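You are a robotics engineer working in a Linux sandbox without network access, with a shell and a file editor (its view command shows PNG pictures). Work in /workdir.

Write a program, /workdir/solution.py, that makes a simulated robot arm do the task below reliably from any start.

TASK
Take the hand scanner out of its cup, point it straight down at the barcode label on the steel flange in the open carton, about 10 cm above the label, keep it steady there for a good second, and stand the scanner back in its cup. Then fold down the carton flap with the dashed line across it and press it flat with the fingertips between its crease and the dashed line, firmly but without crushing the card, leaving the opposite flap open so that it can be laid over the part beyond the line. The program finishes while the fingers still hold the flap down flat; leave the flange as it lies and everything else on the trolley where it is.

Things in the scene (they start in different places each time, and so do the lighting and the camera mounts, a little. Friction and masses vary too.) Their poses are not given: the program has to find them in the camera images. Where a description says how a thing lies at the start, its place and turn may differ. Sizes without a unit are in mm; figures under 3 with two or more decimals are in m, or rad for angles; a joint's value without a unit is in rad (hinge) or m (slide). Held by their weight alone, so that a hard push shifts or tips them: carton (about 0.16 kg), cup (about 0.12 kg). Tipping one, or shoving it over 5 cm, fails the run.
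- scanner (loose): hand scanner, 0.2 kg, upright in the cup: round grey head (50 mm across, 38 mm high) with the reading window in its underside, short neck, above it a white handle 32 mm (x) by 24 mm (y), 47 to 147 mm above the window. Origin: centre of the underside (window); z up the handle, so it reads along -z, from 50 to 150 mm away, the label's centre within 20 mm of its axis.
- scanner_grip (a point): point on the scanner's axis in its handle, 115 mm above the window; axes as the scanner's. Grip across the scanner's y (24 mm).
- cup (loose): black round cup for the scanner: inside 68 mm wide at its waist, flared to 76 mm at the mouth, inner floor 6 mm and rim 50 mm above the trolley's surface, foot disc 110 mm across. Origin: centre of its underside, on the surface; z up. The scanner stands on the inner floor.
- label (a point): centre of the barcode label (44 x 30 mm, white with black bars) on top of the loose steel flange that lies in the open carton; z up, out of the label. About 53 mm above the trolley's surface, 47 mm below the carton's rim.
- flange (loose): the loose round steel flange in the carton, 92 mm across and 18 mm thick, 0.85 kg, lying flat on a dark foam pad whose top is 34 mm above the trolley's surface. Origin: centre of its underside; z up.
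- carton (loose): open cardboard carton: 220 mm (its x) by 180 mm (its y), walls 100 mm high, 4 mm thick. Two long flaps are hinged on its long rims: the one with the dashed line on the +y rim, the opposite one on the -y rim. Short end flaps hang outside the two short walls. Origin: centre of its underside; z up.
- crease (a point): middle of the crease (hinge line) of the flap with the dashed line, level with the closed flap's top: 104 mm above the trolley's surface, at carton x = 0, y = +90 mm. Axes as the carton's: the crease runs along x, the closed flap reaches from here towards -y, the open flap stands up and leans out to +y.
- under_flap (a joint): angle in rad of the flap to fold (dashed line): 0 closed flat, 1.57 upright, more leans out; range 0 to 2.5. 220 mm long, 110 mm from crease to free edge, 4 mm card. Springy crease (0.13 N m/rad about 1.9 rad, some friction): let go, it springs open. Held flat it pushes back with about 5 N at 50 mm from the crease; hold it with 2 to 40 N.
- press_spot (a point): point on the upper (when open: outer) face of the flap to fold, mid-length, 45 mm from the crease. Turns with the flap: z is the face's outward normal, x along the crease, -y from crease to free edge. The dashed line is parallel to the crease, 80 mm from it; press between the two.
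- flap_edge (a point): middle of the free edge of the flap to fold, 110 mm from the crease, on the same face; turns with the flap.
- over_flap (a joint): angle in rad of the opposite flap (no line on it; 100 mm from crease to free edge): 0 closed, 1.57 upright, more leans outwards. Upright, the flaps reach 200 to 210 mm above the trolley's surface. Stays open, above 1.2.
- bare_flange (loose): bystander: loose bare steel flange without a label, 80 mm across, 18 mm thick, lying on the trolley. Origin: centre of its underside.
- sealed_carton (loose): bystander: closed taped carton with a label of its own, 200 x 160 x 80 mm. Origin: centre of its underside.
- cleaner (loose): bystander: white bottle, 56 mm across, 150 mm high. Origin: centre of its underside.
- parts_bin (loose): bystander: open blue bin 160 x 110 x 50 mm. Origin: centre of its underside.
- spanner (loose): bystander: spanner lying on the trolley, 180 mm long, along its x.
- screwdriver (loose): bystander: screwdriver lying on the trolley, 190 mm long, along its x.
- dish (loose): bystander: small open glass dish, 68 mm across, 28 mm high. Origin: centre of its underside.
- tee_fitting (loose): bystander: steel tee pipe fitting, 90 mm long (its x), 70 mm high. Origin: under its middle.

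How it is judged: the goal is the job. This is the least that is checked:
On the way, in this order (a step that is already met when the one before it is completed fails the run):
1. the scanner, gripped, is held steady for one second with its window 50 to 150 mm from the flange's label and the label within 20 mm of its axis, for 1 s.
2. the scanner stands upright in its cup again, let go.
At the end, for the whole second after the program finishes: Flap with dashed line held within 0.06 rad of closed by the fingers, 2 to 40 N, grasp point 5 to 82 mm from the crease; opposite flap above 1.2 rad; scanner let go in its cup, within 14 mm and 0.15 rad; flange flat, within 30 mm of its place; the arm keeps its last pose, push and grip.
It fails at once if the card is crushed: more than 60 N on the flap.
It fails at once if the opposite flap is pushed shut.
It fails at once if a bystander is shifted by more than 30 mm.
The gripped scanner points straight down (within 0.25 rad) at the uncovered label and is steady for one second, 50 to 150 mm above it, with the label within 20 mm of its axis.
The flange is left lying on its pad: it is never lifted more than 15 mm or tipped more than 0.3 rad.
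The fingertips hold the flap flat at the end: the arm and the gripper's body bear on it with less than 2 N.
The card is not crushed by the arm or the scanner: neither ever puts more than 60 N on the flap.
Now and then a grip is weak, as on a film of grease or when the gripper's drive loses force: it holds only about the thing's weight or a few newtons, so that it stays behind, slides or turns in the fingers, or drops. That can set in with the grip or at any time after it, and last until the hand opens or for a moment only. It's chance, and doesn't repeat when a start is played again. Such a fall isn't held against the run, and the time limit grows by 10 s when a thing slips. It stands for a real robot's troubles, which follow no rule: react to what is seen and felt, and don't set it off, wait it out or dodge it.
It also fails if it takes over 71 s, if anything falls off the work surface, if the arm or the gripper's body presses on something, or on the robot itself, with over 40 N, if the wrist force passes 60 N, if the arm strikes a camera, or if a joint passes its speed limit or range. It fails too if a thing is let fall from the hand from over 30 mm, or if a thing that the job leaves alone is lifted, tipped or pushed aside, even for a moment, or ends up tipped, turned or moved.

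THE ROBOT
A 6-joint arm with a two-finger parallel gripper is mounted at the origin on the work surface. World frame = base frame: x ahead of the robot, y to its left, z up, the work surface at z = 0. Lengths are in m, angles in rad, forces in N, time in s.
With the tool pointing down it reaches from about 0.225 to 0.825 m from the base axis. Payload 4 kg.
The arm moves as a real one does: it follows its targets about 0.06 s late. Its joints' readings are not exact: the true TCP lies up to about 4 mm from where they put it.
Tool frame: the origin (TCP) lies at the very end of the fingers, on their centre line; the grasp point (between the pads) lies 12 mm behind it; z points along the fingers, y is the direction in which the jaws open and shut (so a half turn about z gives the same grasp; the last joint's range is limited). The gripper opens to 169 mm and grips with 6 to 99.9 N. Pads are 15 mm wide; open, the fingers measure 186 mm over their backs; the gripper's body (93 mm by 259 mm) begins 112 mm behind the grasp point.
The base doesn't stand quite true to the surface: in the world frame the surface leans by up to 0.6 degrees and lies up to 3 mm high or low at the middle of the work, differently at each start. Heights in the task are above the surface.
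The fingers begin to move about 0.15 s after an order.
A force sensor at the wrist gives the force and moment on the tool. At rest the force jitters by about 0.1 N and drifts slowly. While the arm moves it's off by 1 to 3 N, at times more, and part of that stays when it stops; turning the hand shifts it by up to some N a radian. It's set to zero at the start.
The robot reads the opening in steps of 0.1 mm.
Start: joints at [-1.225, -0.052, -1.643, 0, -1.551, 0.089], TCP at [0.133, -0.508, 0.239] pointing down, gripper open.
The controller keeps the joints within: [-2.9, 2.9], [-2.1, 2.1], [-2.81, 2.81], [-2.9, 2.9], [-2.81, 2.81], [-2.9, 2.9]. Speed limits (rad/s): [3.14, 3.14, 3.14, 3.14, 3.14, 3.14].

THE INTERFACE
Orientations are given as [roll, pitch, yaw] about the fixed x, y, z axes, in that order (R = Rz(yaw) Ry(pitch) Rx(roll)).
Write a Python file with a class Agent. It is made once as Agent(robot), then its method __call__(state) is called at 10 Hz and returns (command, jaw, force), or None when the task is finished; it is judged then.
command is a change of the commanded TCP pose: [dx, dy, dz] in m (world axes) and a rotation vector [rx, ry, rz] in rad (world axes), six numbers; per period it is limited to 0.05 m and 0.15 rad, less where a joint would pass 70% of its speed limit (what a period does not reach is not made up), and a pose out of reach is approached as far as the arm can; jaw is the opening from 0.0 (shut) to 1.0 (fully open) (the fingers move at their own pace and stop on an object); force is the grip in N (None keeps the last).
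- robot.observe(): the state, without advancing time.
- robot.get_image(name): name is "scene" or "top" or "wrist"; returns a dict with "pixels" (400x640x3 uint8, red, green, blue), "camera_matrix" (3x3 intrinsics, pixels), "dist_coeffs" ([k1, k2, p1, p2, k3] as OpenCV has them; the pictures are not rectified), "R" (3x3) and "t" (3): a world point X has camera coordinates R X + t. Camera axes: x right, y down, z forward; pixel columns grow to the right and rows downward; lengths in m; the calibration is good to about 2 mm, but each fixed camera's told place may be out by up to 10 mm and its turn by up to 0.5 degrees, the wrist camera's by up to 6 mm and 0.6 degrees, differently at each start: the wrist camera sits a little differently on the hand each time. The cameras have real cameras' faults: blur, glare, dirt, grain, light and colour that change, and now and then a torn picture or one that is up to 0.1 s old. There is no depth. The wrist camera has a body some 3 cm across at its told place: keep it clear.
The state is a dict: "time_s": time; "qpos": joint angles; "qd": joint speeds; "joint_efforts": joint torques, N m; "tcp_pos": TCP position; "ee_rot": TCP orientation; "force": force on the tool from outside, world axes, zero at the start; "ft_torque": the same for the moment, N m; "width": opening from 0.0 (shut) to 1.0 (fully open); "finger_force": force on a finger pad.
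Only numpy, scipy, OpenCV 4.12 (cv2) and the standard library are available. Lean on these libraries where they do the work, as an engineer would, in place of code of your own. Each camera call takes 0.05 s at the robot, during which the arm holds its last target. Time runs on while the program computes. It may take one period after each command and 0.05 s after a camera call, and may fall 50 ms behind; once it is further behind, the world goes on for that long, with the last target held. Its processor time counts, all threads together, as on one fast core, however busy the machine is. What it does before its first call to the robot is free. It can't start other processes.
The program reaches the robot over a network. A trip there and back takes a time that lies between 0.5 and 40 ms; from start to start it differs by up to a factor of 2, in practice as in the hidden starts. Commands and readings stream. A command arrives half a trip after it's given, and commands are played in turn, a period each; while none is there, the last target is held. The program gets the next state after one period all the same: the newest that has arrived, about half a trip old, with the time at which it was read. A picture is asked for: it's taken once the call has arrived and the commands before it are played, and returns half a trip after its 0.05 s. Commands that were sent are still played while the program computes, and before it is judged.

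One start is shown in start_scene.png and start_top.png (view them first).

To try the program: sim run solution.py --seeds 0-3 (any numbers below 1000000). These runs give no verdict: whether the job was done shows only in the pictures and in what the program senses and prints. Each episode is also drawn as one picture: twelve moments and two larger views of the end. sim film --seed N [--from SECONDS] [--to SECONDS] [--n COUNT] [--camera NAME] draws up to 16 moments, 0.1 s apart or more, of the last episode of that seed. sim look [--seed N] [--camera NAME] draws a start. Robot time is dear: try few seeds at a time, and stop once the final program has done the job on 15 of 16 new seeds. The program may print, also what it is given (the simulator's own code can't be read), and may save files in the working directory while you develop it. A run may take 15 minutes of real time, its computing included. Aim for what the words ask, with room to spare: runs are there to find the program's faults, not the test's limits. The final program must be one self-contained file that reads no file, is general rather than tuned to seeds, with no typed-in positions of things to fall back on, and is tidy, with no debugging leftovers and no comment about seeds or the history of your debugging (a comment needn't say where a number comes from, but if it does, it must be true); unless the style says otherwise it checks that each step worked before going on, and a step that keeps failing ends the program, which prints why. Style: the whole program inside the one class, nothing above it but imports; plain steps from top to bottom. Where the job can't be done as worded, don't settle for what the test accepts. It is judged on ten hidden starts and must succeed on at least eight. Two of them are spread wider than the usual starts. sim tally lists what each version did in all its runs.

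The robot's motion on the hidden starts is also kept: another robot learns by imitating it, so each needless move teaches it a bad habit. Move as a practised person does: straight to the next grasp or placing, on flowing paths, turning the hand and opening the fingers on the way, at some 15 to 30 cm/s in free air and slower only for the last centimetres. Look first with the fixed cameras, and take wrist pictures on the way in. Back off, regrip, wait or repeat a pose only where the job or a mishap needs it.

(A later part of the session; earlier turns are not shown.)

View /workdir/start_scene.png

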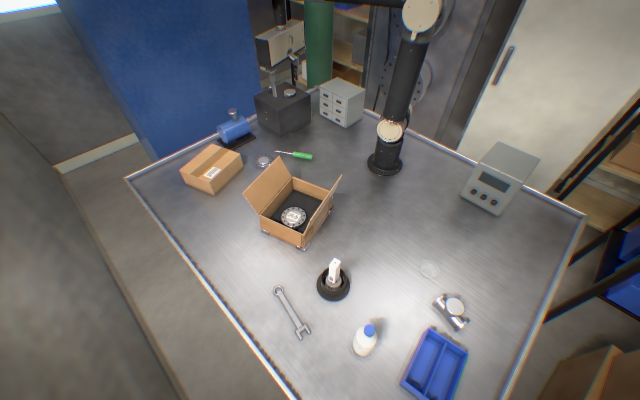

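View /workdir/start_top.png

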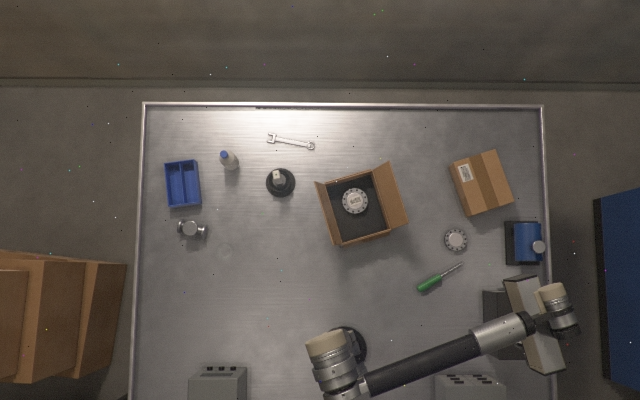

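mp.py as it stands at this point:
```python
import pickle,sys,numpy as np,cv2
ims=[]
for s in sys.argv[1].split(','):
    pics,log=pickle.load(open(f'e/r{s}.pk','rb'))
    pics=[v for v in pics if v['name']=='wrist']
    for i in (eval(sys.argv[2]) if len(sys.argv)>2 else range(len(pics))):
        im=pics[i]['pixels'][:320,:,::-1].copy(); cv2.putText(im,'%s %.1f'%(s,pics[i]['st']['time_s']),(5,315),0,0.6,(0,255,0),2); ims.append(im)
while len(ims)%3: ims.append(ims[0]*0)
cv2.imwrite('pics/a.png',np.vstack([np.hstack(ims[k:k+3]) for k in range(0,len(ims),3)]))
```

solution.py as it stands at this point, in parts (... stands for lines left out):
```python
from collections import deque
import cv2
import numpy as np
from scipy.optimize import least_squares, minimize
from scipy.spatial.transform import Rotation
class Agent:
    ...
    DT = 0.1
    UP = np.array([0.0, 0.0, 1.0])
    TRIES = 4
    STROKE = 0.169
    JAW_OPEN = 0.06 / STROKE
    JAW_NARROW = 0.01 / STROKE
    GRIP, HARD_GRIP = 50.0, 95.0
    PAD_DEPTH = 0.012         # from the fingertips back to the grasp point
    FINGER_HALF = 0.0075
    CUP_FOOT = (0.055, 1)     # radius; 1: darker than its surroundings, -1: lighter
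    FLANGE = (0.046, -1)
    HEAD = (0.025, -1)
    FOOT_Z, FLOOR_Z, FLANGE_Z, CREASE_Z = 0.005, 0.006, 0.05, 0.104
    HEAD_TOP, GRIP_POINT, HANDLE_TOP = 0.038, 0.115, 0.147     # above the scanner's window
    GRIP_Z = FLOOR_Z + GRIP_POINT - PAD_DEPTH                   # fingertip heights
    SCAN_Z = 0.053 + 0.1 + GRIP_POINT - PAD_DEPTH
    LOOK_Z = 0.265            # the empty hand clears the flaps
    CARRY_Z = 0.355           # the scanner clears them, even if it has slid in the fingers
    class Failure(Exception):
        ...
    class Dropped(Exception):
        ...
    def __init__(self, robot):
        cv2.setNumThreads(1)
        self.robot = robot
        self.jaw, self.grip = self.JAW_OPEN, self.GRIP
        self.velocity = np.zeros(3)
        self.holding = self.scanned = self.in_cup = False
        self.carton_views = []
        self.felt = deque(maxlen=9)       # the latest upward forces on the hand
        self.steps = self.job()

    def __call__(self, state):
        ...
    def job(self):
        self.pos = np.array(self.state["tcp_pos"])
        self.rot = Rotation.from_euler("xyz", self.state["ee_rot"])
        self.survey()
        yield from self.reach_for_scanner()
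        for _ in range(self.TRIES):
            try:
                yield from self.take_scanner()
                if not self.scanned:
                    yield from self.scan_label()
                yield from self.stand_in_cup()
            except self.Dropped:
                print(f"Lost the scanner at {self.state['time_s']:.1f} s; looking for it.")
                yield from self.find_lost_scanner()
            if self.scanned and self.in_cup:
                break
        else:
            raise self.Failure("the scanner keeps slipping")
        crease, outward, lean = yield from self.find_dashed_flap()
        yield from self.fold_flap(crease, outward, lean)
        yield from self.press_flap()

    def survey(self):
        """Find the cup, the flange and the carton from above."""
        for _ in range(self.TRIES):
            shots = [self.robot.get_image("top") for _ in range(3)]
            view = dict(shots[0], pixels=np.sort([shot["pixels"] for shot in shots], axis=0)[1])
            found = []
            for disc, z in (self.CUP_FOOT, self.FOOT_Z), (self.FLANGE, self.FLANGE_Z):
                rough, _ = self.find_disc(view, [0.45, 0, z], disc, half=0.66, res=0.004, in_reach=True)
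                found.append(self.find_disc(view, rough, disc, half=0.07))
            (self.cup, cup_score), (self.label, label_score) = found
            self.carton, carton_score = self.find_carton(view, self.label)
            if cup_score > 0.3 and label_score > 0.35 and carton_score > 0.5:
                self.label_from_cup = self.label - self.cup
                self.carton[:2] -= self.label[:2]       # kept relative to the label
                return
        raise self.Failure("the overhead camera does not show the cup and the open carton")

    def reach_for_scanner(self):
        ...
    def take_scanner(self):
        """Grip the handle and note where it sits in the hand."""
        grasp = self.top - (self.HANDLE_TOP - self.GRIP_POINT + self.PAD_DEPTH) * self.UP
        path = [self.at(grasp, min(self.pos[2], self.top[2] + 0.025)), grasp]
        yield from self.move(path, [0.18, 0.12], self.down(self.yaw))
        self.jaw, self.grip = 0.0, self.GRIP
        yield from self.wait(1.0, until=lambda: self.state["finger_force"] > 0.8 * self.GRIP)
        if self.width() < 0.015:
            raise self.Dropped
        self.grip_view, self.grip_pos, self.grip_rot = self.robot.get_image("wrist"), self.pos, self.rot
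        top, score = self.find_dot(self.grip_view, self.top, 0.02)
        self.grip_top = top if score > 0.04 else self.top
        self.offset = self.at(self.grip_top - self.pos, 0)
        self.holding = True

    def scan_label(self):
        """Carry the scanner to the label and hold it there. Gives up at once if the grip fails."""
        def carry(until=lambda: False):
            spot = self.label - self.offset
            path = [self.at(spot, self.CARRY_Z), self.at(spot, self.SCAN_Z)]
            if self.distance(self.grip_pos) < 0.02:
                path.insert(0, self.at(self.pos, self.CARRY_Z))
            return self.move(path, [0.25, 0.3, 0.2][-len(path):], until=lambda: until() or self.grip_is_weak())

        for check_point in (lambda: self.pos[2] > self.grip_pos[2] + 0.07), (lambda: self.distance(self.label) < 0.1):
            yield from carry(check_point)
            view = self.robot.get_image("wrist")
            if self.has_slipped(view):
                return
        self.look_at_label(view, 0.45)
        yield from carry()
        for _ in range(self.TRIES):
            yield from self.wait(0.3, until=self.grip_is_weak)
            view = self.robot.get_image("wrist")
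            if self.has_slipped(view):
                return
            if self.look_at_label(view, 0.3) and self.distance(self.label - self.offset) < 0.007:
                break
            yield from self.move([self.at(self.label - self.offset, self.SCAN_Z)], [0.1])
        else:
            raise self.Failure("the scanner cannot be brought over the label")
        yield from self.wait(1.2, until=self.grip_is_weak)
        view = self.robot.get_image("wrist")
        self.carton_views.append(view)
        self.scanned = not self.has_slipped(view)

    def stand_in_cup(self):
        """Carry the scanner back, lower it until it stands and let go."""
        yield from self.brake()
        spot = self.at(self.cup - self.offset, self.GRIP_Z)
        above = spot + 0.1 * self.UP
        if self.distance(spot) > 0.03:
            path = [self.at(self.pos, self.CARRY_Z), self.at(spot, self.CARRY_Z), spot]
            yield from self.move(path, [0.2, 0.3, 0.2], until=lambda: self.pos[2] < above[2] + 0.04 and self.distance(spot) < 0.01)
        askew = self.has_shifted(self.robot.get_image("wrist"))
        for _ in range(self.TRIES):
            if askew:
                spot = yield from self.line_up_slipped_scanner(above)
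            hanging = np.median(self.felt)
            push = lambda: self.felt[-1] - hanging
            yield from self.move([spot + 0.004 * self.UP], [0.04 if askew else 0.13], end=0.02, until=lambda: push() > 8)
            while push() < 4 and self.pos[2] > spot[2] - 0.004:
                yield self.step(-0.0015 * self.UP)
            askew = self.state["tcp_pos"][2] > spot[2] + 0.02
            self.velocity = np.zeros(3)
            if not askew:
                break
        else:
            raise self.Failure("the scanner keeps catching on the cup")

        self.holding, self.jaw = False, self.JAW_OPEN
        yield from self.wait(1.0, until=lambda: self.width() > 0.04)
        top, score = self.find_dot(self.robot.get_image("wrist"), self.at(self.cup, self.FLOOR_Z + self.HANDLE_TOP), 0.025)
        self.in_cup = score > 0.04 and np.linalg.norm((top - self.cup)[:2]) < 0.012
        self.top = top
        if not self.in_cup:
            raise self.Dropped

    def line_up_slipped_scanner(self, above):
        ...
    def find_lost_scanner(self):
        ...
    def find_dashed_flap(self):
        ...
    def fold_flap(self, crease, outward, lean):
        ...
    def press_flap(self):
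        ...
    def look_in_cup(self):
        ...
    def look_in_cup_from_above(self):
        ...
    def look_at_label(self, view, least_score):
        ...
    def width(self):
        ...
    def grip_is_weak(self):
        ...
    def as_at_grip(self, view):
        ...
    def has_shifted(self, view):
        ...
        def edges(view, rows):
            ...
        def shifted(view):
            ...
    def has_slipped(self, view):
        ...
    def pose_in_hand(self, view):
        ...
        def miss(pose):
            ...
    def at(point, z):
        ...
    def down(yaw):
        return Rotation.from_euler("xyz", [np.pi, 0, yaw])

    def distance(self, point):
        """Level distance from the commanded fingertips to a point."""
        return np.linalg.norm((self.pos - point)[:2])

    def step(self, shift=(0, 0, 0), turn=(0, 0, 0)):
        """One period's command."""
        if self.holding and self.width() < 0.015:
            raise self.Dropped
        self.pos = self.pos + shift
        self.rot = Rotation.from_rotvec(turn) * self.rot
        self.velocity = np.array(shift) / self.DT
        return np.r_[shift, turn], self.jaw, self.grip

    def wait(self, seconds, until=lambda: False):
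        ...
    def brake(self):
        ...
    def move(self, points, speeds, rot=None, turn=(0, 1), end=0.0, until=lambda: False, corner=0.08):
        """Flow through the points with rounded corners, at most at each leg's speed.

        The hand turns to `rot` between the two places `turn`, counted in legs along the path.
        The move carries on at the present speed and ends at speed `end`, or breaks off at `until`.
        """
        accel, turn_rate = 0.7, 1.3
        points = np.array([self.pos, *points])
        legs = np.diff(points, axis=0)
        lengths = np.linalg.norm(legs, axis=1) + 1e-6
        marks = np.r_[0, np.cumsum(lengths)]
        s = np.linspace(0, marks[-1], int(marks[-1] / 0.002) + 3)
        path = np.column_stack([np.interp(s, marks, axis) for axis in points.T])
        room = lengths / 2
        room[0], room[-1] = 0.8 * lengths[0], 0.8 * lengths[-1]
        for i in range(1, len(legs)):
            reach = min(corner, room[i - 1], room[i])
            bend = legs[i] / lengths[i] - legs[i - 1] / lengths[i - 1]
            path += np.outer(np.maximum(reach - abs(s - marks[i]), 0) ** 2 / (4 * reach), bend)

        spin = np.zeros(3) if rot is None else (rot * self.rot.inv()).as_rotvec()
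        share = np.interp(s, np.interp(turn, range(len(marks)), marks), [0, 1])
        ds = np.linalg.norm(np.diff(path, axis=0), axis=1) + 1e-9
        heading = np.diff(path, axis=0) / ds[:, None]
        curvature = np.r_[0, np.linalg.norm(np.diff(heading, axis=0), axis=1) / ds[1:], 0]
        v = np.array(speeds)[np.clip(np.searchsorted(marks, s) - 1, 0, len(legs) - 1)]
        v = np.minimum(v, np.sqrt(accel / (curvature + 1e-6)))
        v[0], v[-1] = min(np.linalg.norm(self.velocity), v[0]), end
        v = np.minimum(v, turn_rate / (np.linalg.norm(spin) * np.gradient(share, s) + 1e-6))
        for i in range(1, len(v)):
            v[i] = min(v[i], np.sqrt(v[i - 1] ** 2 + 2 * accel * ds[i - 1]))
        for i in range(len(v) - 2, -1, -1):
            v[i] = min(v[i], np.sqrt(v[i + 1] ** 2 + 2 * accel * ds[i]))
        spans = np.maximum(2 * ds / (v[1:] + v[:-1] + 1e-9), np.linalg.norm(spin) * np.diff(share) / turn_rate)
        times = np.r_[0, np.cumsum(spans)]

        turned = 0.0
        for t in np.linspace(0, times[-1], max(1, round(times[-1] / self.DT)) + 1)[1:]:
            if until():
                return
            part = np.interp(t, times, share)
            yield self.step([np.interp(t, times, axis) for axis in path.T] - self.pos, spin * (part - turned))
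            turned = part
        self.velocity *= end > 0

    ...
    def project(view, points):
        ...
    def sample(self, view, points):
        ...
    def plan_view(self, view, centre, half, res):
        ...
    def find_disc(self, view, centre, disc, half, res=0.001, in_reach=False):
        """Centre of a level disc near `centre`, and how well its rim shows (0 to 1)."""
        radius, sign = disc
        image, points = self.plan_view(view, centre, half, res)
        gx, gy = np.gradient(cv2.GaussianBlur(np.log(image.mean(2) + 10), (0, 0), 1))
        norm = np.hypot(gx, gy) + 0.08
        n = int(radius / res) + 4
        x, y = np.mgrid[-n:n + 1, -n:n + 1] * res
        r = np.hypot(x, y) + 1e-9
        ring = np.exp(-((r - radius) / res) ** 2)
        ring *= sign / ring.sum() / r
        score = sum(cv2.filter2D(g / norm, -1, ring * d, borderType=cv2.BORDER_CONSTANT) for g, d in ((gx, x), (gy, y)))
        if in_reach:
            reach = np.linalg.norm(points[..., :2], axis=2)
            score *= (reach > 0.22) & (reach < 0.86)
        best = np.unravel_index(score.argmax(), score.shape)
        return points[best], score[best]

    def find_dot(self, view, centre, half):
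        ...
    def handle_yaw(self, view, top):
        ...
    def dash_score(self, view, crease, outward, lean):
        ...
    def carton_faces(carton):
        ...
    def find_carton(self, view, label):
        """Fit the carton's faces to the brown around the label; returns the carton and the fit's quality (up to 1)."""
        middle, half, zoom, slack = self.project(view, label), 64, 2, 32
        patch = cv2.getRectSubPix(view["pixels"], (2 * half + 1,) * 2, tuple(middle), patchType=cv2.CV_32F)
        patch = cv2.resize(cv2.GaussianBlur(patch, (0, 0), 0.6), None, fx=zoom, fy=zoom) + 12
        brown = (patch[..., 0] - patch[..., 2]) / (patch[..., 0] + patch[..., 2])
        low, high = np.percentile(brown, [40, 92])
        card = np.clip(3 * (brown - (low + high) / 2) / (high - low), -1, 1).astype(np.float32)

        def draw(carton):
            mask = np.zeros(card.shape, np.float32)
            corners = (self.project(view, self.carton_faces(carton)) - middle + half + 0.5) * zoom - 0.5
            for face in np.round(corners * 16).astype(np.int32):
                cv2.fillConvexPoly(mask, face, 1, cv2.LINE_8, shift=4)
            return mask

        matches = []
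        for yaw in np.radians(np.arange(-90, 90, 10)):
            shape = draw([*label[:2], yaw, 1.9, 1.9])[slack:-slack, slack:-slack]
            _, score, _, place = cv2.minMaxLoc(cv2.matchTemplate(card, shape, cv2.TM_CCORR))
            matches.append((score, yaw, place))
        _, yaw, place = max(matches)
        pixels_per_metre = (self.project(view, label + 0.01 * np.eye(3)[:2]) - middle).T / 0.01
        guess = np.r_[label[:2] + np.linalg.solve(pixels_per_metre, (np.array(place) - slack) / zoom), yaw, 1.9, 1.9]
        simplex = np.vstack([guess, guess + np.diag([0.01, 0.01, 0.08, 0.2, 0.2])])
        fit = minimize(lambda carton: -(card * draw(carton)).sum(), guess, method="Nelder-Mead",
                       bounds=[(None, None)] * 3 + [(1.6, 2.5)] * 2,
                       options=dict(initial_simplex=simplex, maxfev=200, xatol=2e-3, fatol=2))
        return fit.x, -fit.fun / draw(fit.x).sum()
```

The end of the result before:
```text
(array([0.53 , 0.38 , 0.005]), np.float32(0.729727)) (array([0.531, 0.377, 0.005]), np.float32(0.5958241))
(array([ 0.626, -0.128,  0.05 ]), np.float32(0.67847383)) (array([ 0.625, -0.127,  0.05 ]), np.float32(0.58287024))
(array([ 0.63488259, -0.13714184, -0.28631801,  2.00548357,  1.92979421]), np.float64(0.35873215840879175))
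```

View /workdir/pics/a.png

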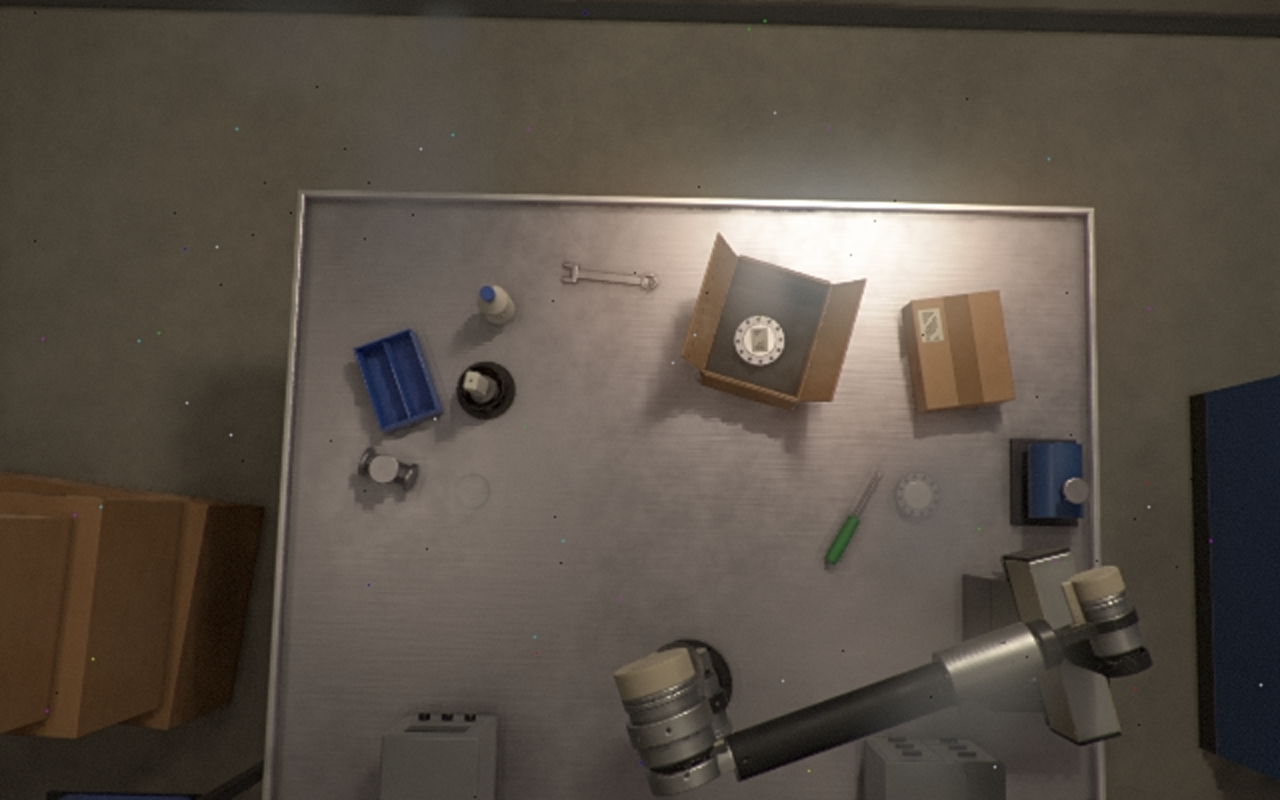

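```bash
cd /workdir; mkdir -p tops; time (for s in $(seq 100 179); do f=$(sim look --seed $s --camera top | awk '{print $2}'); mv $f tops/$s.png; done); python3 -c "
import cv2; print(cv2.imread('tops/100.png').shape)"
```

```text
(400, 640, 3)

real	18m3.765s
user	0m5.731s
sys	0m2.832s
```

```bash
cd /workdir; cp solution.py v2.py; python3 - <<'E'
s=open('solution.py').read()
a=s.index("        low, high = np.percentile(brown"); b=s.index("        def draw(carton)")
s=s[:a]+'''        # Glare pales the card in places, so the brown is judged against its neighbourhood.
        smooth, window = cv2.GaussianBlur(brown, (0, 0), 2), np.ones((71, 71), np.uint8)
        low = cv2.blur(cv2.morphologyEx(smooth, cv2.MORPH_OPEN, window), (31, 31))
        span = cv2.blur(cv2.morphologyEx(smooth - low, cv2.MORPH_DILATE, window[:25, :25]), (15, 15))
        usual = np.percentile(smooth - low, 92)
        card = np.clip(3 * (brown - low) / np.clip(span, 0.55 * usual, usual) - 1.5, -1, 1).astype(np.float32)

'''+s[b:]
open('solution.py','w').write(s)
E
cat > t5.py <<'E'
import pickle,numpy as np,cv2,glob,sys
import solution,v2
np.set_printoptions(precision=3,suppress=True,linewidth=170)
A=solution.Agent(None);B=v2.Agent(None)
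V=[(f'r{s}',pickle.load(open(f'e/r{s}.pk','rb'))[0][0]) for s in [*range(18),*range(20,28)]]
V+=[(f[5:8],dict(V[0][1],pixels=cv2.imread(f)[...,::-1].copy())) for f in sorted(glob.glob('tops/*.png'))]
R=[]
for n,v in V:
    o=[A.find_disc(v,A.find_disc(v,[.45,0,z],d,.66,.004,True)[0],d,.07) for d,z in ((A.CUP_FOOT,.005),(A.FLANGE,.05))]
    c,s=A.find_carton(v,o[1][0]); c2,s2=B.find_carton(v,o[1][0])
    u=A.project(v,o[1][0]).round().astype(int)-50
    im=cv2.resize(v['pixels'][u[1]:u[1]+100,u[0]:u[0]+100,::-1],None,fx=3,fy=3,interpolation=2)
    cv2.polylines(im,list(np.round(((A.project(v,A.carton_faces(c))-u+.5)*3-.5)).astype(np.int32)[[2,8,3,9]]),True,(0,255,0)); cv2.putText(im,n,(3,20),0,.6,(0,255,255),2)
    R.append((n,o[0][1],o[1][1],s,s2,c-c2,im,np.r_[o[0][0][:2],c]))
for k in (1,2,3,4): print(k,[(r[0],round(float(r[k]),2)) for r in sorted(R,key=lambda r:r[k])[:7]])
X=np.array([r[7] for r in R]);print(X.min(0),X.max(0))
a=sorted(R,key=lambda r:r[3])[:9]; b=sorted(R,key=lambda r:-np.abs(r[5]/[.005,.005,.05,.1,.1]).max())[:9]
for r in a+b: print(r[0],round(r[3],2),round(r[4],2),r[5])
ims=[r[6] for r in a+b]
cv2.imwrite('pics/a.png',np.vstack([np.hstack(ims[k:k+6]) for k in (0,6,12)]))
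E
python3 t5.py
```

View /workdir/pics/a.png

```text
1 [('156', 0.29), ('144', 0.33), ('115', 0.42), ('151', 0.42), ('177', 0.42), ('116', 0.43), ('161', 0.43)]
2 [('123', 0.37), ('150', 0.49), ('115', 0.5), ('152', 0.5), ('158', 0.51), ('170', 0.53), ('139', 0.55)]
3 [('r23', 0.69), ('152', 0.7), ('120', 0.71), ('140', 0.73), ('156', 0.75), ('115', 0.78), ('148', 0.8)]
4 [('r23', 0.36), ('123', 0.38), ('156', 0.46), ('115', 0.54), ('150', 0.54), ('152', 0.57), ('120', 0.61)]
[ 0.343  0.129  0.406 -0.308 -0.36   1.603  1.604] [0.644 0.47  0.691 0.043 1.381 2.237 2.145]
r23 0.69 0.36 [ 0.003  0.     0.001 -0.008  0.032]
152 0.7 0.57 [ 0.001 -0.     0.001  0.006  0.   ]
120 0.71 0.61 [-0.     0.003 -0.002 -0.02   0.078]
140 0.73 0.85 [-0.011 -0.002  1.575  0.334 -0.199]
156 0.75 0.46 [-0.     0.001 -0.005 -0.007  0.054]
115 0.78 0.54 [ 0.001 -0.001 -0.003  0.044 -0.006]
148 0.8 0.7 [-0.005  0.024 -0.006 -0.262  0.277]
123 0.8 0.38 [ 0.    -0.001 -0.017  0.05  -0.696]
127 0.8 0.71 [-0.001 -0.001 -0.004  0.017 -0.011]
140 0.73 0.85 [-0.011 -0.002  1.575  0.334 -0.199]
123 0.8 0.38 [ 0.    -0.001 -0.017  0.05  -0.696]
148 0.8 0.7 [-0.005  0.024 -0.006 -0.262  0.277]
116 0.81 0.79 [ 0.    -0.001  0.     0.322 -0.015]
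168 0.9 0.87 [-0.    -0.004 -0.015  0.101 -0.045]
120 0.71 0.61 [-0.     0.003 -0.002 -0.02   0.078]
111 0.87 0.77 [-0.    -0.004  0.002  0.058 -0.062]
156 0.75 0.46 [-0.     0.001 -0.005 -0.007  0.054]
r23 0.69 0.36 [ 0.003  0.     0.001 -0.008  0.032]
```

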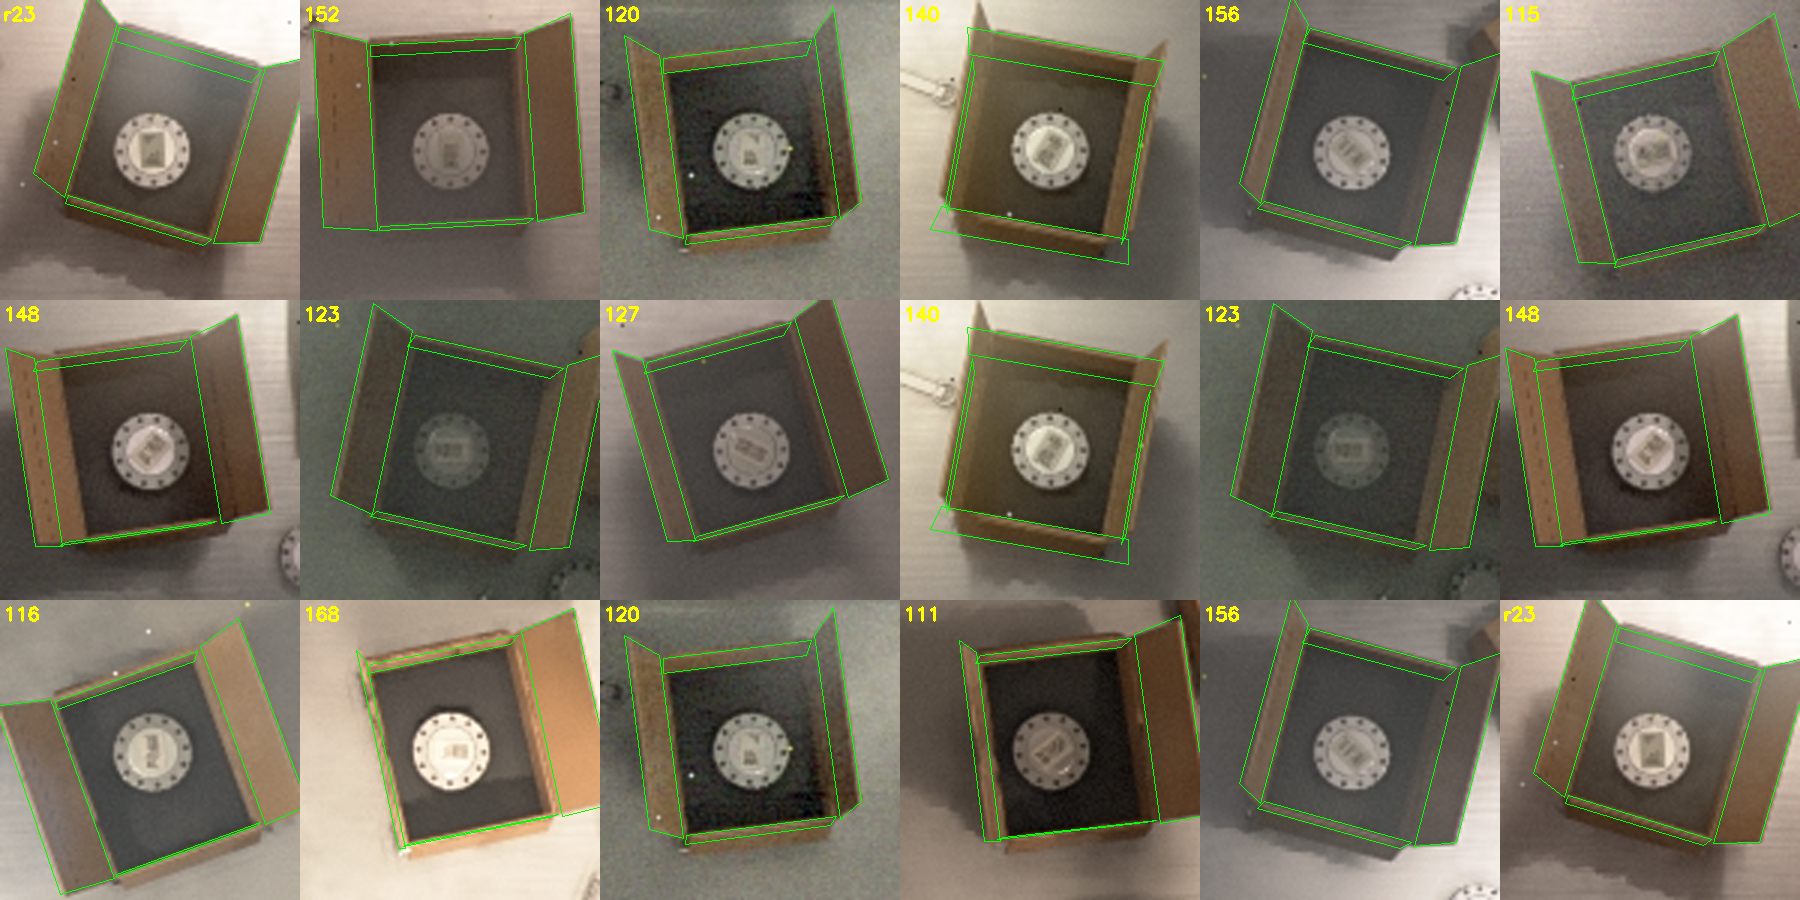

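```bash
cd /workdir; cp solution.py v2.py; python3 - <<'E'
s=open('solution.py').read()
def rep(a,b):
    global s
    assert a in s,a
    s=s.replace(a,b)
rep("fx=zoom, fy=zoom) + 12\n","fx=zoom, fy=zoom)\n        patch += 0.4 * np.median(patch)\n")
rep("        def draw(carton):","""        slope = np.linalg.norm([g for c in cv2.split(np.log(patch)) for g in np.gradient(cv2.GaussianBlur(c, (0, 0), 1))], axis=0)
        edge = slope / (slope + np.percentile(slope, 80)) - 0.45

        def draw(carton):""")
a=s.index("        matches = []\n")
s=s[:a]+'''        def misfit(carton):
            mask = draw(carton)
            outline = cv2.morphologyEx(mask, cv2.MORPH_GRADIENT, np.ones((3, 3), np.uint8))
            return -(card * mask).sum() - 5 * (edge * outline).sum()

        pixels_per_metre = (self.project(view, label + 0.01 * np.eye(3)[:2]) - middle).T / 0.01
        guesses = []
        for yaw in np.radians(np.arange(-90, 90, 10)):
            shape = draw([*label[:2], yaw, 1.9, 1.9])[slack:-slack, slack:-slack]
            _, score, _, place = cv2.minMaxLoc(cv2.matchTemplate(card, shape, cv2.TM_CCORR))
            shift = np.linalg.solve(pixels_per_metre, (np.array(place) - slack) / zoom)
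            guesses.append((score, np.r_[label[:2] + shift, yaw, 1.9, 1.9]))
        best = np.argmax([score for score, _ in guesses])
        fits = []
        for _, guess in guesses[best], guesses[best - 9]:       # the carton is nearly square: try the quarter turn too
            simplex = np.vstack([guess, guess + np.diag([0.01, 0.01, 0.08, 0.2, 0.2])])
            fits.append(minimize(misfit, guess, method="Nelder-Mead", bounds=[(None, None)] * 3 + [(1.6, 2.5)] * 2,
                                 options=dict(initial_simplex=simplex, maxfev=200, xatol=4e-3, fatol=10)))
        carton = min(fits, key=lambda fit: fit.fun).x
        return carton, card[draw(carton) > 0].mean()
'''
rep("        norm = np.hypot(gx, gy) + 0.08\n","        slope = np.hypot(gx, gy)\n        norm = slope + 0.015 + 2 * np.median(slope[::3, ::3])\n")
open('solution.py','w').write(s)
t=open('t5.py').read()
t=t.replace("    c,s=A.find_carton","    oB=[B.find_disc(v,[.45,0,z],d,.66,.004,True)[0] for d,z in ((A.CUP_FOOT,.005),(A.FLANGE,.05))]\n    if max(np.linalg.norm(a[0]-b) for a,b in zip(o,oB))>.008: print('DIFF',n,o,oB)\n    c,s=A.find_carton")
open('t5.py','w').write(t)
E
time python3 t5.py
```

View /workdir/pics/a.png

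```text
1 [('144', 0.53), ('156', 0.53), ('161', 0.53), ('121', 0.57), ('162', 0.58), ('120', 0.59), ('115', 0.59)]
2 [('123', 0.52), ('134', 0.57), ('162', 0.6), ('r2', 0.61), ('r9', 0.61), ('r6', 0.63), ('142', 0.64)]
3 [('123', 0.7), ('152', 0.71), ('r23', 0.72), ('120', 0.72), ('156', 0.74), ('115', 0.78), ('148', 0.78)]
4 [('r23', 0.69), ('152', 0.7), ('120', 0.71), ('140', 0.73), ('156', 0.75), ('115', 0.78), ('148', 0.8)]
[ 0.343  0.129  0.407 -0.307 -0.368  1.602  1.617] [0.644 0.47  0.69  0.04  0.341 2.21  2.139]
123 0.7 0.8 [-0.001  0.     0.01  -0.06   0.185]
152 0.71 0.7 [ 0.002  0.001 -0.007 -0.012  0.023]
r23 0.72 0.69 [ 0.001 -0.    -0.002 -0.001 -0.001]
120 0.72 0.71 [ 0.001  0.     0.005 -0.026  0.001]
156 0.74 0.75 [-0.001  0.002 -0.003 -0.031  0.014]
115 0.78 0.78 [-0.001 -0.    -0.002 -0.008 -0.018]
148 0.78 0.8 [ 0.002  0.001 -0.003 -0.025  0.006]
127 0.79 0.8 [-0.    -0.001  0.008  0.001 -0.007]
116 0.8 0.81 [-0.    -0.001 -0.001 -0.015 -0.014]
140 0.92 0.73 [ 0.013  0.    -1.576 -0.327  0.181]
123 0.7 0.8 [-0.001  0.     0.01  -0.06   0.185]
168 0.89 0.9 [ 0.     0.004  0.014 -0.134  0.06 ]
r7 0.89 0.9 [ 0.002  0.004 -0.001 -0.049  0.051]
163 0.88 0.87 [-0.     0.004  0.006 -0.049  0.037]
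130 0.88 0.85 [ 0.001  0.003 -0.007 -0.054  0.029]
r17 0.93 0.91 [ 0.     0.002 -0.001 -0.064  0.019]
106 0.88 0.86 [ 0.001  0.003 -0.004 -0.057  0.017]
r12 0.86 0.87 [ 0.    -0.003 -0.003  0.016 -0.039]

real	1m51.483s
user	1m45.002s
sys	0m5.117s
```

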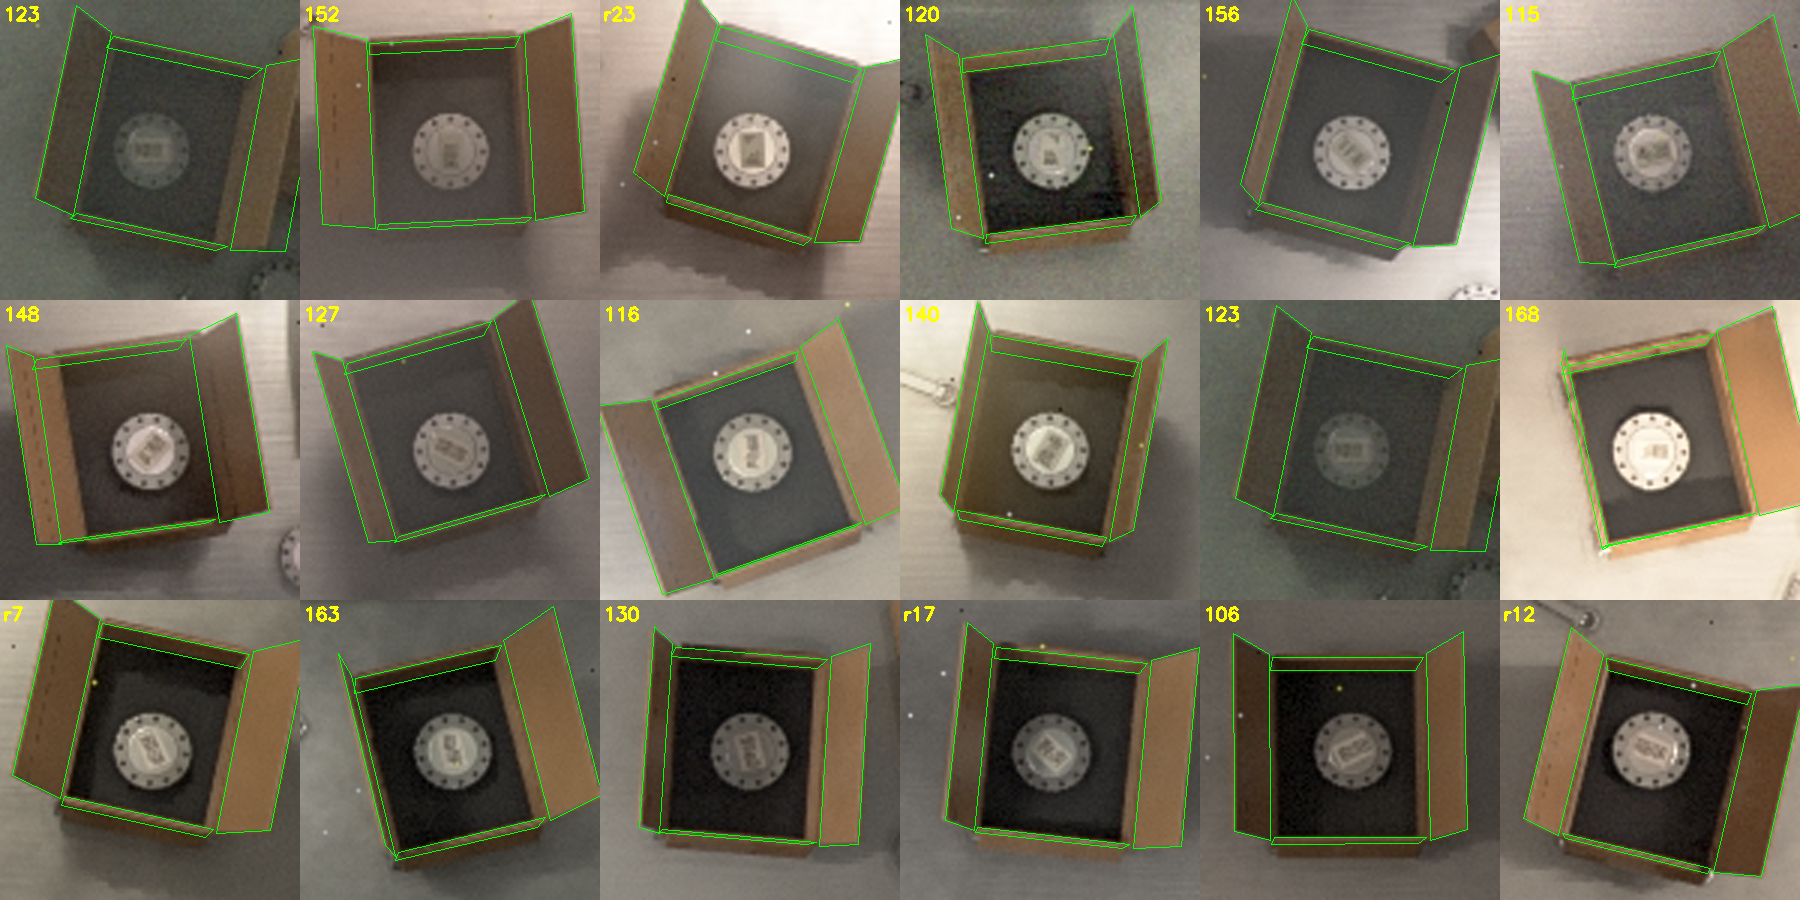

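```bash
cd /workdir; cat > t6.py <<'E'
import pickle,numpy as np,cv2
src=open('solution.py').read().replace("        return carton, card[draw","        self.dbg=(card,edge,misfit,patch)\n        return carton, card[draw")
g={};exec(src,g);A=g['Agent'](None)
from scipy.optimize import minimize
v0=pickle.load(open('e/r0.pk','rb'))[0][0]; rows=[]
for n in (148,140,123):
    v=dict(v0,pixels=cv2.imread(f'tops/{n}.png')[...,::-1].copy())
    l=A.find_disc(v,A.find_disc(v,[.45,0,.05],A.FLANGE,.66,.004,True)[0],A.FLANGE,.07)[0]
    c,_=A.find_carton(v,l); card,edge,m,p=A.dbg
    for dy in (0,-.02,.02):
        q=c+[0,dy,0,-dy*12,dy*12]; r=minimize(m,q,method='Nelder-Mead',options=dict(initial_simplex=np.vstack([q,q+np.diag([.005,.005,.03,.1,.1])]),maxfev=200)); print(n,r.x.round(3),r.fun)
    rows.append(np.hstack([card*127+128,(edge+.45)*255,p.mean(2)/p.max()*255]))
cv2.imwrite('pics/a.png',cv2.resize(np.vstack(rows),None,fx=1.5,fy=1.5))
E
python3 t6.py
```

View /workdir/pics/a.png

```text
148 [ 0.503 -0.21   0.132  1.992  1.886] -9834.904296875
148 [ 0.506 -0.229  0.136  2.184  1.687] -12073.763671875
148 [ 0.505 -0.228  0.137  2.168  1.693] -11987.8427734375
140 [ 0.685 -0.019 -0.195  1.686  1.785] -9054.91796875
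140 [ 0.685 -0.018 -0.2    1.668  1.798] -9013.8125
140 [ 0.687 -0.003 -0.191  0.619  1.95 ] -9657.357421875
123 [ 0.534 -0.278 -0.232  2.097  2.245] -11154.544921875
123 [ 0.534 -0.279 -0.235  2.095  1.762] -11249.1611328125
123 [ 0.536 -0.278 -0.228  2.098  2.282] -11134.69140625
[ WARN:0@4.626] global loadsave.cpp:1063 imwrite_ Unsupported depth image for selected encoder is fallbacked to CV_8U.
```

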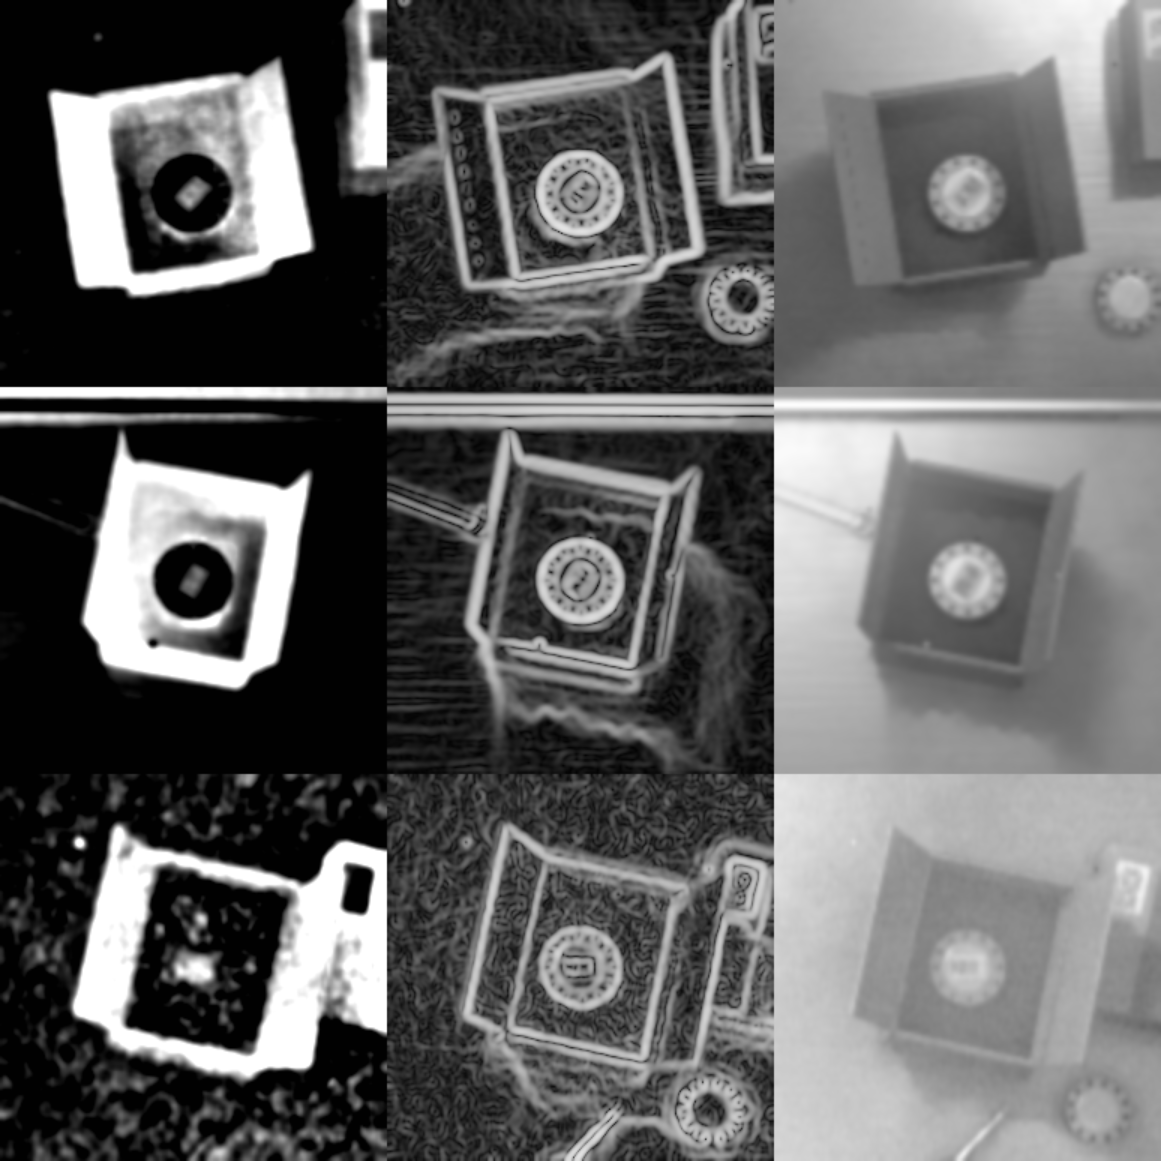

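```bash
cd /workdir; cp solution.py v2.py; python3 - <<'E'
s=open('solution.py').read()
def rep(a,b):
    global s
    assert a in s,a
    s=s.replace(a,b)
a=s.index("        best = np.argmax([score for score, _ in guesses])")
s=s[:a]+'''        # The carton is nearly square, and a sideways shift trades against the flaps' angles: try both.
        best = np.argmax([score for score, _ in guesses])
        carton = best_fit([guesses[best][1], guesses[best - 9][1]])
        sideways = np.array([-0.02 * np.sin(carton[2]), 0.02 * np.cos(carton[2]), 0, -0.2, 0.2])
        carton = best_fit([carton, carton + sideways, carton - sideways])
        return carton, card[draw(carton) > 0].mean()
'''
rep("        pixels_per_metre =",'''        def best_fit(guesses):
            steps = np.vstack([np.zeros(5), np.diag([0.008, 0.008, 0.06, 0.15, 0.15])])
            fits = [minimize(misfit, guess, method="Nelder-Mead",
                             options=dict(initial_simplex=guess + steps, maxfev=70)) for guess in guesses]
            return min(fits, key=lambda fit: fit.fun).x

        pixels_per_metre =''')
rep("            return -(card * mask).sum() - 5 * (edge * outline).sum()\n","""            past_range = np.maximum(abs(carton[3:] - 2.05) - 0.45, 0).sum()
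            return 1e4 * past_range - (card * mask).sum() - 5 * (edge * outline).sum()
""")
rep("        self.offset = self.at(self.grip_top - self.pos, 0)\n","""        self.offset = self.at(self.grip_top - self.pos, 0)
        cup, score = self.find_disc(self.grip_view, self.cup, self.CUP_FOOT, half=0.075)
        if score > 0.35:
            self.cup = cup
""")
rep("accel, turn_rate = 0.7, 1.3","accel, turn_rate = 0.7, 1.15")
rep('''        self.pos = self.pos + shift
''','''        self.idle = 0 if np.any(shift) or np.any(turn) else self.idle + 1
        if self.idle > 3 and np.linalg.norm(self.pos - self.state["tcp_pos"]) > 0.007:
            self.adopt_measured_pose()      # the controller has cut a command short
        self.pos = self.pos + shift
''')
rep('''        self.pos = np.array(self.state["tcp_pos"])
        self.rot = Rotation.from_euler("xyz", self.state["ee_rot"])
        self.survey()''','''        self.adopt_measured_pose()
        self.survey()''')
rep('''    def step(self, shift''','''    def adopt_measured_pose(self):
        self.pos = np.array(self.state["tcp_pos"])
        self.rot = Rotation.from_euler("xyz", self.state["ee_rot"])

    def step(self, shift''')
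rep("        self.velocity = np.zeros(3)\n        self.holding =","        self.velocity, self.idle = np.zeros(3), 0\n        self.holding =")
rep("            yield from self.wait(0.3, until=self.grip_is_weak)","            yield from self.wait(0.4, until=self.grip_is_weak)")
rep("wait(1.2, until","wait(1.1, until")
rep("cup_score > 0.3 and label_score > 0.35 and carton_score > 0.5","min(cup_score, label_score, carton_score) > 0.35")
open('solution.py','w').write(s)
E
python3 t5.py | tail -15
cat > t7.py <<'E'
import pickle,numpy as np,cv2,time
from solution import Agent
np.set_printoptions(precision=3,suppress=True,linewidth=190)
class R:
    def get_image(s,n): return s.v
r=R();A=Agent(r)
for s in [*range(12),20,21,22,24,25,26,27]:
    pics,log=pickle.load(open(f'e/r{s}.pk','rb'))
    r.v=pics[0]; t=time.process_time(); A.survey(); t=time.process_time()-t; W=[v for v in pics if v['name']=='wrist']
    cs=[A.find_disc(v,A.cup,A.CUP_FOOT,.095) for v in W[:3]]
    k=3 if s<12 else 4
    ls=[A.find_disc(v,A.label,A.FLANGE,.085) for v in W[k:k+3]]
    print(s,'%.2f'%t,np.array([c[1] for c in cs]),(cs[2][0]-cs[1][0])[:2]*1e3,np.array([c[1] for c in ls]),(ls[1][0]-ls[0][0])[:2]*1e3, 'false',np.array([A.find_disc(W[k],A.label+[.12,.1,0],A.FLANGE,.085)[1],A.find_disc(W[1],A.cup+[.0,-.12,0],A.CUP_FOOT,.095)[1]]))
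E
python3 t7.py
```

View /workdir/pics/a.png

```text
120 0.74 0.72 [-0.001 -0.001 -0.01   0.007 -0.017]
115 0.78 0.78 [-0.     0.    -0.001 -0.011 -0.   ]
127 0.79 0.79 [-0.     0.    -0.003 -0.006 -0.003]
116 0.8 0.8 [-0.     0.001  0.003 -0.025  0.016]
170 0.8 0.81 [ 0.    -0.     0.003  0.004  0.001]
123 0.82 0.7 [-0.     0.    -0.002 -0.013 -0.208]
148 0.88 0.78 [ 0.004 -0.023  0.012  0.246 -0.242]
123 0.82 0.7 [-0.     0.    -0.002 -0.013 -0.208]
168 0.88 0.89 [ 0.001 -0.003 -0.004  0.135 -0.024]
r6 0.93 0.9 [-0.001  0.    -0.006 -0.051 -0.006]
159 0.83 0.82 [ 0.001  0.002  0.    -0.018  0.022]
125 0.87 0.87 [-0.001  0.    -0.    -0.027  0.008]
173 0.88 0.89 [-0.001  0.001  0.008 -0.005  0.012]
120 0.74 0.72 [-0.001 -0.001 -0.01   0.007 -0.017]
116 0.8 0.8 [-0.     0.001  0.003 -0.025  0.016]
0 0.59 [0.755 0.827 0.649] [-1.  1.] [0.801 0.577 0.574] [1. 1.] false [0.198 0.163]
1 0.57 [0.607 0.782 0.598] [0. 1.] [0.77  0.56  0.559] [1. 1.] false [0.233 0.245]
2 0.58 [0.684 0.769 0.576] [0. 1.] [0.755 0.575 0.576] [0. 1.] false [0.157 0.224]
3 0.55 [0.731 0.831 0.632] [ 0. -1.] [0.294 0.589 0.591] [ 0. -1.] false [0.162 0.182]
4 0.66 [0.69  0.803 0.6  ] [0. 0.] [0.811 0.586 0.588] [1. 0.] false [0.145 0.122]
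5 0.72 [0.72  0.783 0.604] [-1.  0.] [0.773 0.576 0.584] [0. 1.] false [0.266 0.139]
6 0.60 [0.638 0.773 0.612] [1. 0.] [0.756 0.537 0.537] [1. 1.] false [0.197 0.122]
7 0.63 [0.619 0.799 0.616] [1. 1.] [0.774 0.581 0.586] [1. 2.] false [0.167 0.084]
8 0.57 [0.628 0.789 0.646] [0. 2.] [0.797 0.584 0.578] [2. 2.] false [0.171 0.116]
9 0.54 [0.716 0.794 0.604] [-2.  0.] [0.742 0.58  0.578] [0. 1.] false [0.2  0.21]
10 0.54 [0.663 0.801 0.613] [-1. -2.] [0.763 0.588 0.592] [ 1. -1.] false [0.167 0.15 ]
11 0.55 [0.675 0.784 0.576] [-1.  1.] [0.765 0.603 0.604] [1. 2.] false [0.167 0.157]
20 0.64 [0.684 0.833 0.634] [0. 0.] [0.745 0.58  0.581] [2. 3.] false [0.165 0.118]
21 0.54 [0.763 0.796 0.601] [-1.  1.] [0.692 0.579 0.576] [0. 3.] false [0.169 0.262]
22 0.61 [0.622 0.804 0.625] [-1.  0.] [0.772 0.61  0.609] [0. 0.] false [0.202 0.134]
24 0.60 [0.778 0.839 0.592] [-1. -1.] [0.775 0.612 0.612] [1. 0.] false [0.218 0.206]
25 0.53 [0.734 0.823 0.581] [-1.  0.] [0.785 0.566 0.564] [0. 1.] false [0.204 0.117]
26 0.68 [0.586 0.708 0.576] [1. 2.] [0.796 0.581 0.579] [1. 2.] false [0.193 0.082]
27 0.56 [0.671 0.728 0.607] [-3.  0.] [0.813 0.637 0.639] [1. 3.] false [0.179 0.077]
```

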